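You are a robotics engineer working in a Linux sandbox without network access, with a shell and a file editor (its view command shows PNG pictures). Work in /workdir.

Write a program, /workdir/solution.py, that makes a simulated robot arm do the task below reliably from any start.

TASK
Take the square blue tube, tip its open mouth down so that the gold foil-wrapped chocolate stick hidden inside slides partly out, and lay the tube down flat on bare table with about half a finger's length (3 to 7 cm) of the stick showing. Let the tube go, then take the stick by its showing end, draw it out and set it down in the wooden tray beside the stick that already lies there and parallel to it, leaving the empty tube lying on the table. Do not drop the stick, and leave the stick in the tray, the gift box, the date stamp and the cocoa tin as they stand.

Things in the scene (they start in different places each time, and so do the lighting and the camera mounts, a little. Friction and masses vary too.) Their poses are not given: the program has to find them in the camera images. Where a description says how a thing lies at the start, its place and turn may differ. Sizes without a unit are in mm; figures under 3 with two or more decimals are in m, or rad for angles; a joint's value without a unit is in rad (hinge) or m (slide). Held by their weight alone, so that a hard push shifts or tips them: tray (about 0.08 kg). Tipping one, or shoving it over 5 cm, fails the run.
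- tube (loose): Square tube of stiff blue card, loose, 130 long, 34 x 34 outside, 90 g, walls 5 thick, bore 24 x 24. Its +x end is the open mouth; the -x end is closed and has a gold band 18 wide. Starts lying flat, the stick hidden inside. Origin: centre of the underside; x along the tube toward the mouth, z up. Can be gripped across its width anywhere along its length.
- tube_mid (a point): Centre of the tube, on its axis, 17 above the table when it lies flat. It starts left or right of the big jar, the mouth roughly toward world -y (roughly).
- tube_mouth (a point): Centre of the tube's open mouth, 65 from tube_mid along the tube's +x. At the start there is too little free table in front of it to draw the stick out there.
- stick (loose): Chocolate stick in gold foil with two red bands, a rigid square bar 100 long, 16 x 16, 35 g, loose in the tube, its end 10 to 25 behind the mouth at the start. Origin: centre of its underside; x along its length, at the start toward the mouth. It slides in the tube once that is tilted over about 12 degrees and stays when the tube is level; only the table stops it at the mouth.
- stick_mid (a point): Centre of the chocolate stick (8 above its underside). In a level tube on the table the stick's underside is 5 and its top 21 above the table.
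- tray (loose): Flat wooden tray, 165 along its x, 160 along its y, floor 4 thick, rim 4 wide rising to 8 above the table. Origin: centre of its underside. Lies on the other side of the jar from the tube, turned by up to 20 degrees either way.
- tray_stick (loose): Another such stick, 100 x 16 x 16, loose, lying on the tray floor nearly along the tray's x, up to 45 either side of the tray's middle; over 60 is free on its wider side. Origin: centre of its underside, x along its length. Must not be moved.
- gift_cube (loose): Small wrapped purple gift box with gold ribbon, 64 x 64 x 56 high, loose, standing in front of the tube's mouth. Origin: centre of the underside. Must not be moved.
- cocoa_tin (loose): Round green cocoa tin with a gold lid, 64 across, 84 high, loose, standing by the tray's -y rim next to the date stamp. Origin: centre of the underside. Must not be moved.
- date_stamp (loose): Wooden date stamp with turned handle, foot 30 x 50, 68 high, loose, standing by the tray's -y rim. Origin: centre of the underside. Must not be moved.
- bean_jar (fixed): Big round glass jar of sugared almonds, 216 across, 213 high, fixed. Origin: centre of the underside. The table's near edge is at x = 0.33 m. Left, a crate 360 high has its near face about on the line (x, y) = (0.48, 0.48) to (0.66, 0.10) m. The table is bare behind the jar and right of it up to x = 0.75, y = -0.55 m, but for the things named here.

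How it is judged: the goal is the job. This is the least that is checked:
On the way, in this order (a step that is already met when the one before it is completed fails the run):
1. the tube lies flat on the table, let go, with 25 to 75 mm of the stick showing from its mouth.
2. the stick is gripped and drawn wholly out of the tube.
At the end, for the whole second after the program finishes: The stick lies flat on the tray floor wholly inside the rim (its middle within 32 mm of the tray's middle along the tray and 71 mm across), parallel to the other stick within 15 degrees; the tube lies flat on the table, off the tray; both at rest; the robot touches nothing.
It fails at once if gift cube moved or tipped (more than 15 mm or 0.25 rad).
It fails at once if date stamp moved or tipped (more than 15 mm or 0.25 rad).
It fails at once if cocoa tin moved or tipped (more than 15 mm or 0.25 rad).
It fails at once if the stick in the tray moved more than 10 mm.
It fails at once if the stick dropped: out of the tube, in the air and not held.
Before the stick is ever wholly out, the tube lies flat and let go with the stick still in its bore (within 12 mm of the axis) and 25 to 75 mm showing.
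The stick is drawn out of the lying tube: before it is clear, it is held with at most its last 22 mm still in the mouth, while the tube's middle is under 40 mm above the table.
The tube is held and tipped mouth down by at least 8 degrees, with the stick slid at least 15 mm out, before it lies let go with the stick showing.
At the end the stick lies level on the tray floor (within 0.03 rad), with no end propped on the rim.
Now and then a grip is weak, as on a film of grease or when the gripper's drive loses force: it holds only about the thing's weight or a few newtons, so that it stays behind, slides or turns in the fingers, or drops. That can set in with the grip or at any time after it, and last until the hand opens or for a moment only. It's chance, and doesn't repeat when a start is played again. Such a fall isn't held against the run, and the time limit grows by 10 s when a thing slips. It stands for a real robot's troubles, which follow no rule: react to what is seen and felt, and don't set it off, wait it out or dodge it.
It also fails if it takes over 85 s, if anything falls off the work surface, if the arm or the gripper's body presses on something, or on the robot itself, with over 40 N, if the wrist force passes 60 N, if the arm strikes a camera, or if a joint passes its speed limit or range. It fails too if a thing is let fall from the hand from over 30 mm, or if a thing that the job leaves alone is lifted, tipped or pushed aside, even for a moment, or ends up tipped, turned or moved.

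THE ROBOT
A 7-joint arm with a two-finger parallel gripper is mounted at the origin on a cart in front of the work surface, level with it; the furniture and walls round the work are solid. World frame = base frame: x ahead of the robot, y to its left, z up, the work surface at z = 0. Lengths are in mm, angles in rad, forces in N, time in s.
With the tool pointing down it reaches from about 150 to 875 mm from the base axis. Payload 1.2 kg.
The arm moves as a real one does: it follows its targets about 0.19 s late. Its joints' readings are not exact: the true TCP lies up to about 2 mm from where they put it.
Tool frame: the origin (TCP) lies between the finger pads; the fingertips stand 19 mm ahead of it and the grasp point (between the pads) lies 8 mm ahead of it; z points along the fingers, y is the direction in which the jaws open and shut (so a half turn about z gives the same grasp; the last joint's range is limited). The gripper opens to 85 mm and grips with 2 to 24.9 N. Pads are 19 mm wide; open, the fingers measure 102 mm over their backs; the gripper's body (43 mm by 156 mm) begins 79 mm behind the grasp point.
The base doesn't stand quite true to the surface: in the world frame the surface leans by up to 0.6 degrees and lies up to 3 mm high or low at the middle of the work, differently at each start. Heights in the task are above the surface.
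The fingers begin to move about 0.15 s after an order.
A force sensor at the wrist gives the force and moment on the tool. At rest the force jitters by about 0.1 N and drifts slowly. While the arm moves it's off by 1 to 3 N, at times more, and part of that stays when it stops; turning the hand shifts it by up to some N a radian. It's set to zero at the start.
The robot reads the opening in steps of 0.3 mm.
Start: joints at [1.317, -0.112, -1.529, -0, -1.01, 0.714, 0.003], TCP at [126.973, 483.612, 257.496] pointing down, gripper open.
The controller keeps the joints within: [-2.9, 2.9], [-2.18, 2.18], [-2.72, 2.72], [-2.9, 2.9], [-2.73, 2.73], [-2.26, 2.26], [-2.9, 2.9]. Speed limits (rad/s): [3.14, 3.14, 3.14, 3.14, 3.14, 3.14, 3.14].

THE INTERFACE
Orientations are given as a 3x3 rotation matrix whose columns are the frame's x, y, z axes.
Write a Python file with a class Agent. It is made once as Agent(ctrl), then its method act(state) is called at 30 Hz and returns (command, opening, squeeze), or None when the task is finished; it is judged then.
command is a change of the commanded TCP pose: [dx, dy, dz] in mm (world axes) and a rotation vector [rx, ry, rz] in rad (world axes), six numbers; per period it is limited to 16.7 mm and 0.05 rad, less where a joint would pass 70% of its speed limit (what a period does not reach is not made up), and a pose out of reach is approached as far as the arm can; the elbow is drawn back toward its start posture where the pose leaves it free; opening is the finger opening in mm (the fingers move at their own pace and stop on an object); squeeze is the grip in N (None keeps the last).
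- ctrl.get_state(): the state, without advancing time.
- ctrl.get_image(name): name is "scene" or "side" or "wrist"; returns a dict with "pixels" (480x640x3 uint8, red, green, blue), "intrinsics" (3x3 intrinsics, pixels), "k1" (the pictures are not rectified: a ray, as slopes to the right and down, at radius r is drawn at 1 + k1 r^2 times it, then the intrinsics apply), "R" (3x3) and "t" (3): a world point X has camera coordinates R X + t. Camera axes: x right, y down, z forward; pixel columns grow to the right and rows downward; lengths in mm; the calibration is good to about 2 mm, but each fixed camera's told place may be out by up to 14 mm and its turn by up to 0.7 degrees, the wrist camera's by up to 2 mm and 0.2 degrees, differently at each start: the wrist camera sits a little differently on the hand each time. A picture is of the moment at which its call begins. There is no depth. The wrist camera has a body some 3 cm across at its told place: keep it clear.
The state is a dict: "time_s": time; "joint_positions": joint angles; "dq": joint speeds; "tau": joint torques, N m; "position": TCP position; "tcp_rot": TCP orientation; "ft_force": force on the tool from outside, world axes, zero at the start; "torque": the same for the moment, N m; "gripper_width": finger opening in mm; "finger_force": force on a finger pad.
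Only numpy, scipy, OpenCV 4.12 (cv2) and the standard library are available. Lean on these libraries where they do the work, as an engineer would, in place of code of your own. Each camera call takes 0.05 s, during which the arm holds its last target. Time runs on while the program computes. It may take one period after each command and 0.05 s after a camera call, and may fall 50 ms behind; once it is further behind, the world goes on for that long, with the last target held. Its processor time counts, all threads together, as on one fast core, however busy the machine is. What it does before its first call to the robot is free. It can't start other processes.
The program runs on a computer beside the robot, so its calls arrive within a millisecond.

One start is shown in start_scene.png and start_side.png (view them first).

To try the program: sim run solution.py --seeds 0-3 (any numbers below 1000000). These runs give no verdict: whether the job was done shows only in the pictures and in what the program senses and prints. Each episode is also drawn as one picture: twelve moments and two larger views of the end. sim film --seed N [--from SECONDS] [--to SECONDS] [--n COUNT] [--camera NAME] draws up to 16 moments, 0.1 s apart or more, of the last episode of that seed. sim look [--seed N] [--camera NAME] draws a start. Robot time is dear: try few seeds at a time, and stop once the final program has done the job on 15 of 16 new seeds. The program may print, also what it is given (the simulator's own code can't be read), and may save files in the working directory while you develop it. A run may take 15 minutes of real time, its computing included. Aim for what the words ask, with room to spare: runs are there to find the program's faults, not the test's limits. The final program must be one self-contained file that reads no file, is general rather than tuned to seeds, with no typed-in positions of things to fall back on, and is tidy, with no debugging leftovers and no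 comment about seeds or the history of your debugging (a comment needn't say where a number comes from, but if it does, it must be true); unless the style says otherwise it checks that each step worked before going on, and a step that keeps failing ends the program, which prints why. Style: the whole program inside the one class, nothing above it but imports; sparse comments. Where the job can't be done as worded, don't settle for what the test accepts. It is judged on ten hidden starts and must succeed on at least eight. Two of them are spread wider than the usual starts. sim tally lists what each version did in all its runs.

```bash
cd /workdir; ls -la; sim --help; nproc; python3 -V
```

View /workdir/start_scene.png

View /workdir/start_side.png

```text
total 1100
drwxr-xr-x  3 agent agent   4096 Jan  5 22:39 .
drwxr-xr-x 23 root  root    4096 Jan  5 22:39 ..
drwxr-xr-x  2 agent agent   4096 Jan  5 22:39 pics
-rw-r--r--  1 agent agent 556985 Jan  1  1970 start_scene.png
-rw-r--r--  1 agent agent 553773 Jan  1  1970 start_side.png
usage: sim [-h] {run,look,film,tally} ...

positional arguments:
  {run,look,film,tally}

options:
  -h, --help            show this help message and exit
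4
Python 3.13.15
```

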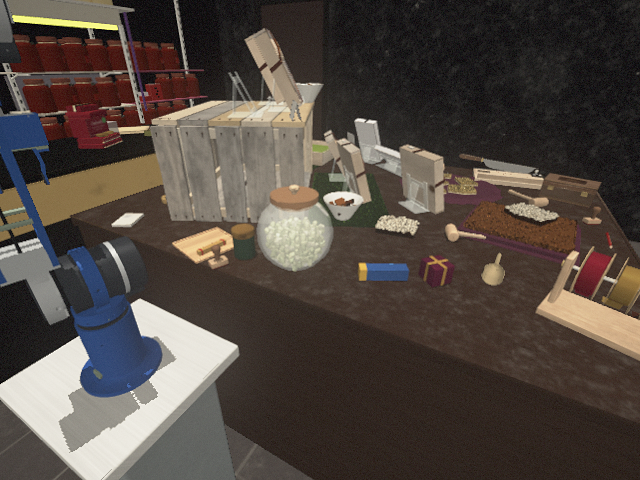

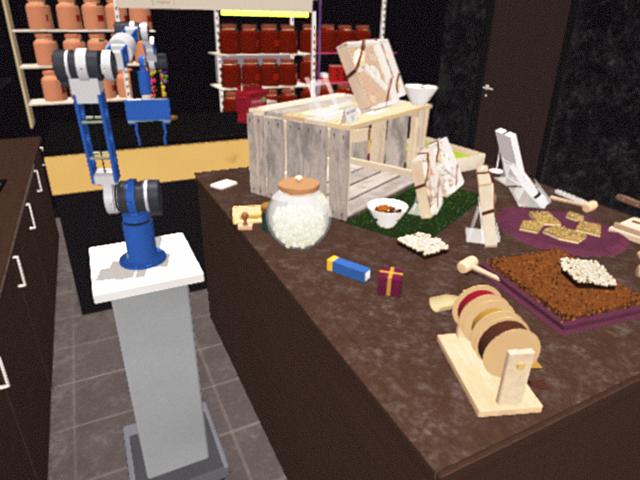

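```bash
cd /workdir; for c in run look film tally; do sim $c --help; done; for s in 0 1 2 3; do sim look --seed $s; done; ls pics; python3 -c "import cv2,scipy,matplotlib"
```

```text
usage: sim run [-h] [--seeds SEEDS] [--film] program

positional arguments:
  program

options:
  -h, --help     show this help message and exit
  --seeds SEEDS
  --film
usage: sim look [-h] [--seed SEED] [--camera CAMERA]

options:
  -h, --help       show this help message and exit
  --seed SEED
  --camera CAMERA
usage: sim film [-h] [--seed SEED] [--from START] [--to STOP] [--n N]
                [--camera CAMERA]

options:
  -h, --help       show this help message and exit
  --seed SEED
  --from START
  --to STOP
  --n N
  --camera CAMERA
usage: sim tally [-h] [program]

positional arguments:
  program

options:
  -h, --help  show this help message and exit
picture: /workdir/pics/look_1.png
picture: /workdir/pics/look_2.png
picture: /workdir/pics/look_3.png
picture: /workdir/pics/look_4.png
look_1.png
look_2.png
look_3.png
look_4.png
Traceback (most recent call last):
  File "<string>", line 1, in <module>
    import cv2,scipy,matplotlib
ModuleNotFoundError: No module named 'matplotlib'
```

```bash
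cd /workdir; for s in 4 5 6 7 8 9 10 11; do sim look --seed $s; done; python3 -c "
import cv2,numpy as np
I=[cv2.imread(f'pics/look_{i}.png') for i in range(1,13)]
print(I[0].shape)
I=[i[100:400] for i in I]
cv2.imwrite('m.png',np.vstack([np.hstack(I[k:k+3]) for k in range(0,12,3)]))"
```

View /workdir/m.png

```text
picture: /workdir/pics/look_5.png
picture: /workdir/pics/look_6.png
picture: /workdir/pics/look_7.png
picture: /workdir/pics/look_8.png
picture: /workdir/pics/look_9.png
picture: /workdir/pics/look_10.png
picture: /workdir/pics/look_11.png
picture: /workdir/pics/look_12.png
(480, 640, 3)
```

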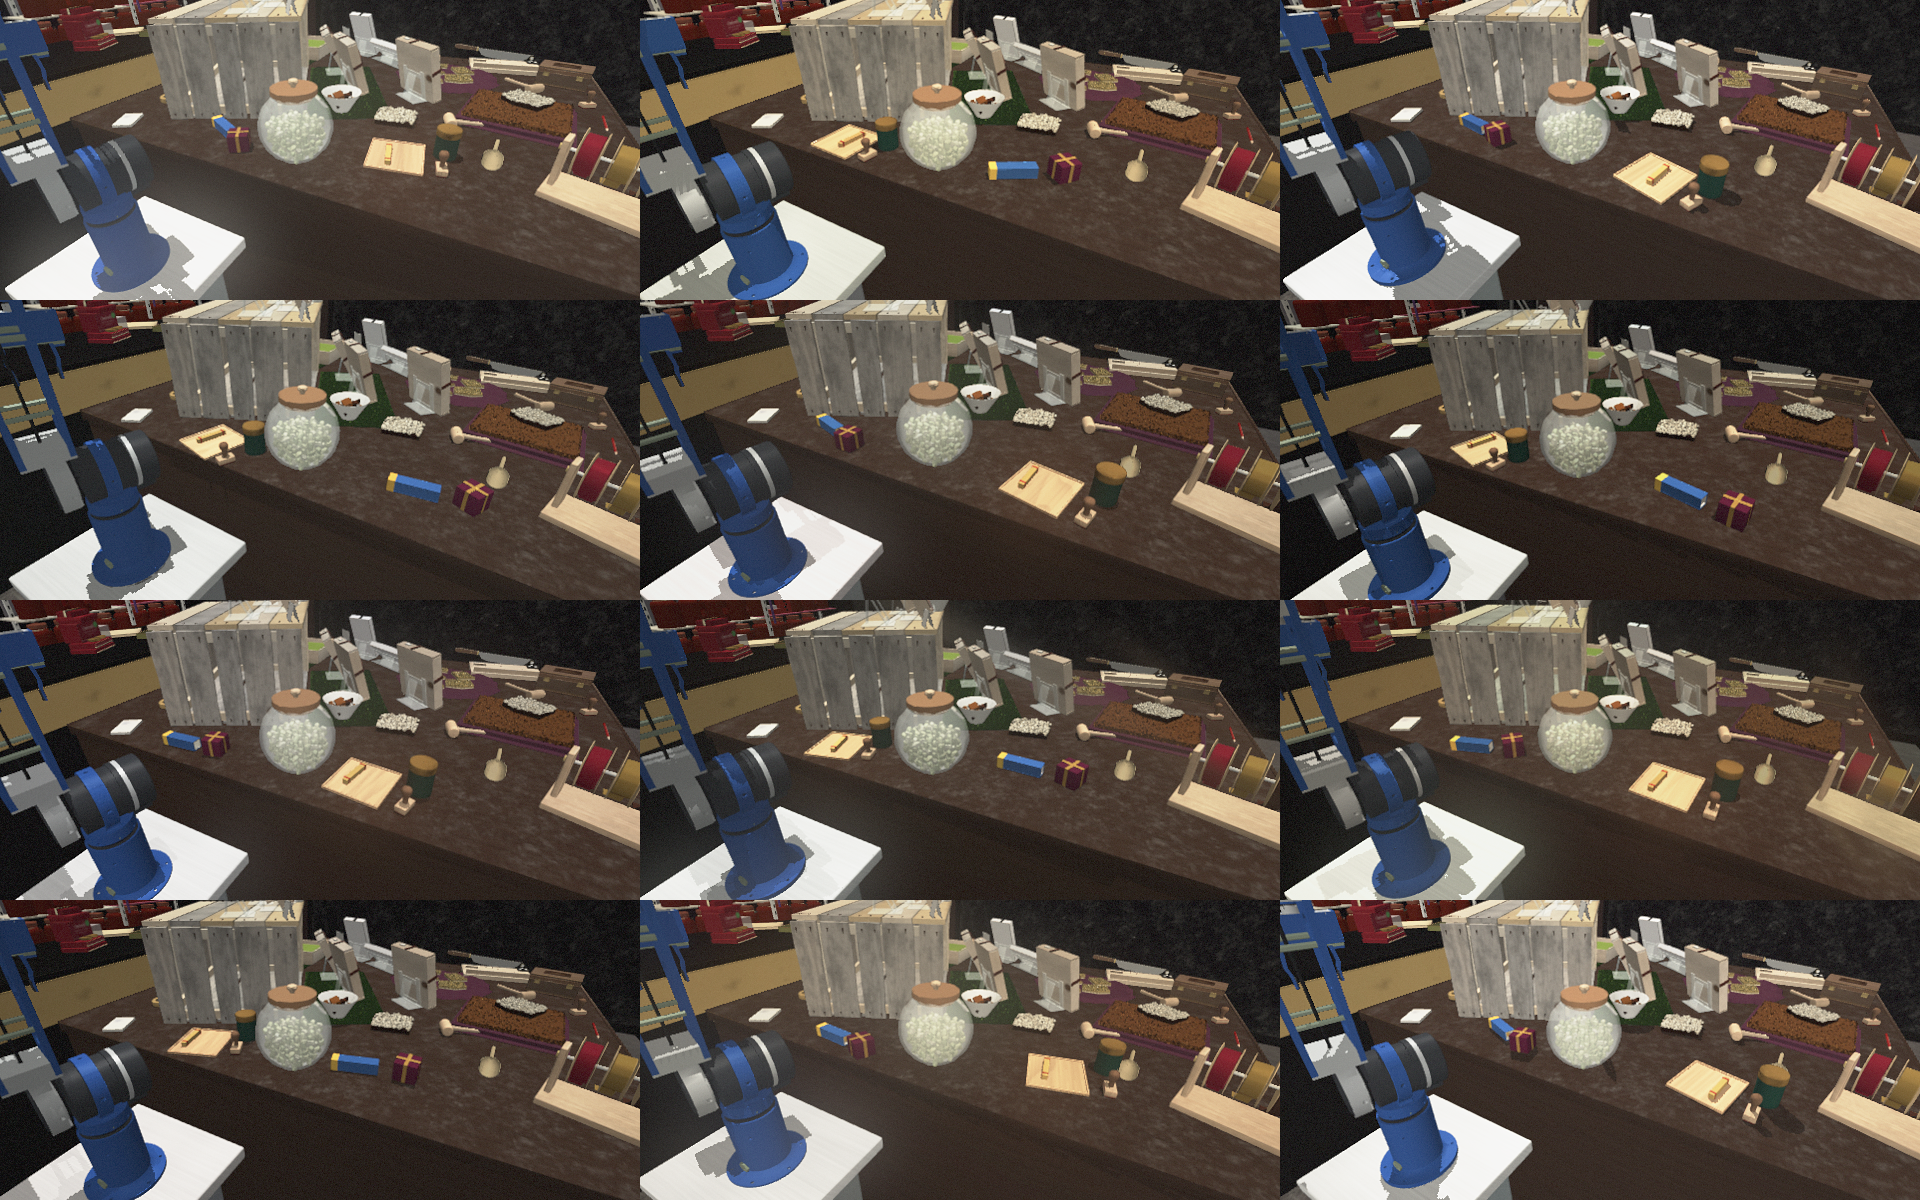

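```bash
cd /workdir; mkdir -p d; cat > p0.py <<'E'
import numpy as np, pickle
class Agent:
    def __init__(s,c): s.c=c
    def act(s,st):
        np.set_printoptions(precision=4,suppress=True)
        print(st)
        D={n:s.c.get_image(n) for n in('scene','side','wrist')}
        for n,d in D.items():
            R=np.array(d['R']);t=np.array(d['t'])
            print(n,d['intrinsics'],d['k1'],R,-R.T@t)
        T=np.array(st['tcp_rot'])
        print('cam in tool',T.T@(-R.T@t-st['position']),T.T@R.T)
        pickle.dump((st,D),open('d/p0.pkl','wb'))
        return None
E
sim run p0.py --seeds 0; ls d pics; sim look --seed 0 --camera wrist
```

```text
seed 0: ran (1.45 s)
  peaks (forces smoothed over 0.04 s; joint_speed as a share of its limit): {'wrist_N': 0.22, 'joint_speed': 0.01}
  printed:
    {'time_s': 0.0, 'joint_positions': array([ 1.3177, -0.1079, -1.5338,  0.    , -1.0155,  0.7111,  0.0034]), 'dq': array([-0.0015,  0.0011, -0.003 , -0.0002, -0.0104,  0.0037,  0.    ]), 'tau': array([ -0.0747, -12.9145,  15.2952,  -0.5318,   1.2497,   0.042 ,
             0.0575]), 'position': array([126.0008, 481.1832, 252.8401]), 'tcp_rot': array([[-0.2537, -0.9673, -0.0028],
           [-0.9672,  0.2537, -0.0106],
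           [ 0.0109, -0.    , -0.9999]]), 'ft_force': array([0., 0., 0.]), 'torque': array([-0.0015, -0.001 , -0.0022]), 'finger_force': 0.0, 'gripper_width': 84.617}
    scene [[324.0707   0.     313.9307]
     [  0.     324.0707 241.0851]
     [  0.       0.       1.    ]] -0.00743950547206019 [[ 0.4591 -0.8875 -0.0399]
     [-0.4486 -0.1928 -0.8727]
     [ 0.7668  0.4186 -0.4866]] [-219.9436 -543.3358  515.1567]
    side [[464.7071   0.     321.3476]
     [  0.     464.7071 233.6912]
     [  0.       0.       1.    ]] -0.026621233029867956 [[ 0.8883 -0.4582 -0.0308]
     [-0.2079 -0.3414 -0.9166]
     [ 0.4095  0.8206 -0.3985]] [ -110.9871 -1396.4814   659.1137]
    wrist [[347.1507   0.     316.4142]
     [  0.     347.1507 234.9532]
     [  0.       0.       1.    ]] -0.0390258547112474 [[ 0.9671 -0.2545  0.0006]
     [-0.2424 -0.92    0.3079]
     [-0.0778 -0.2979 -0.9514]] [137.6165 562.939  384.7273]
    cam in tool [ -80.5796    9.504  -132.7772] [[ 0.0009  0.9547  0.2975]
     [-1.      0.001  -0.0003]
     [-0.0006 -0.2975  0.9547]]
1 run
d:
p0.pkl

pics:
look_1.png
look_10.png
look_11.png
look_12.png
look_2.png
look_3.png
look_4.png
look_5.png
look_6.png
look_7.png
look_8.png
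look_9.png
picture: /workdir/pics/look_13.png
```

View /workdir/pics/look_13.png

```bash
cd /workdir; cat > u.py <<'E'
import numpy as np,cv2,pickle
def proj(d,X):
    c=X@np.array(d['R']).T+d['t']; p=c[...,:2]/c[...,2:]
    p=p*(1+d['k1']*(p**2).sum(-1,keepdims=True)); K=d['intrinsics']
    return p*[K[0,0],K[1,1]]+K[:2,2]
def ortho(d,z=0,x=(250,950),y=(-750,650),r=1):
    X,Y=np.meshgrid(np.arange(x[1],x[0],-r),np.arange(y[1],y[0],-r),indexing='ij')
    uv=proj(d,np.stack([X,Y,X*0+z],-1).astype(float)).astype(np.float32)
    o=cv2.remap(d['pixels'][...,::-1].copy(),uv,None,cv2.INTER_LINEAR)
    for a in range(-800,1000,100):
        i=int((x[1]-a)/r);j=int((y[1]-a)/r)
        cv2.line(o,(0,i),(9999,i),(90,90,90));cv2.line(o,(j,0),(j,9999),(90,90,90))
        cv2.putText(o,str(a),(0,i),0,.4,(0,255,255));cv2.putText(o,str(a),(j,12),0,.4,(0,255,255))
    return o
E
python3 -c "
from u import *
st,D=pickle.load(open('d/p0.pkl','rb'))
cv2.imwrite('m.png',np.vstack([ortho(D['scene']),ortho(D['side'])]))"
```

View /workdir/m.png

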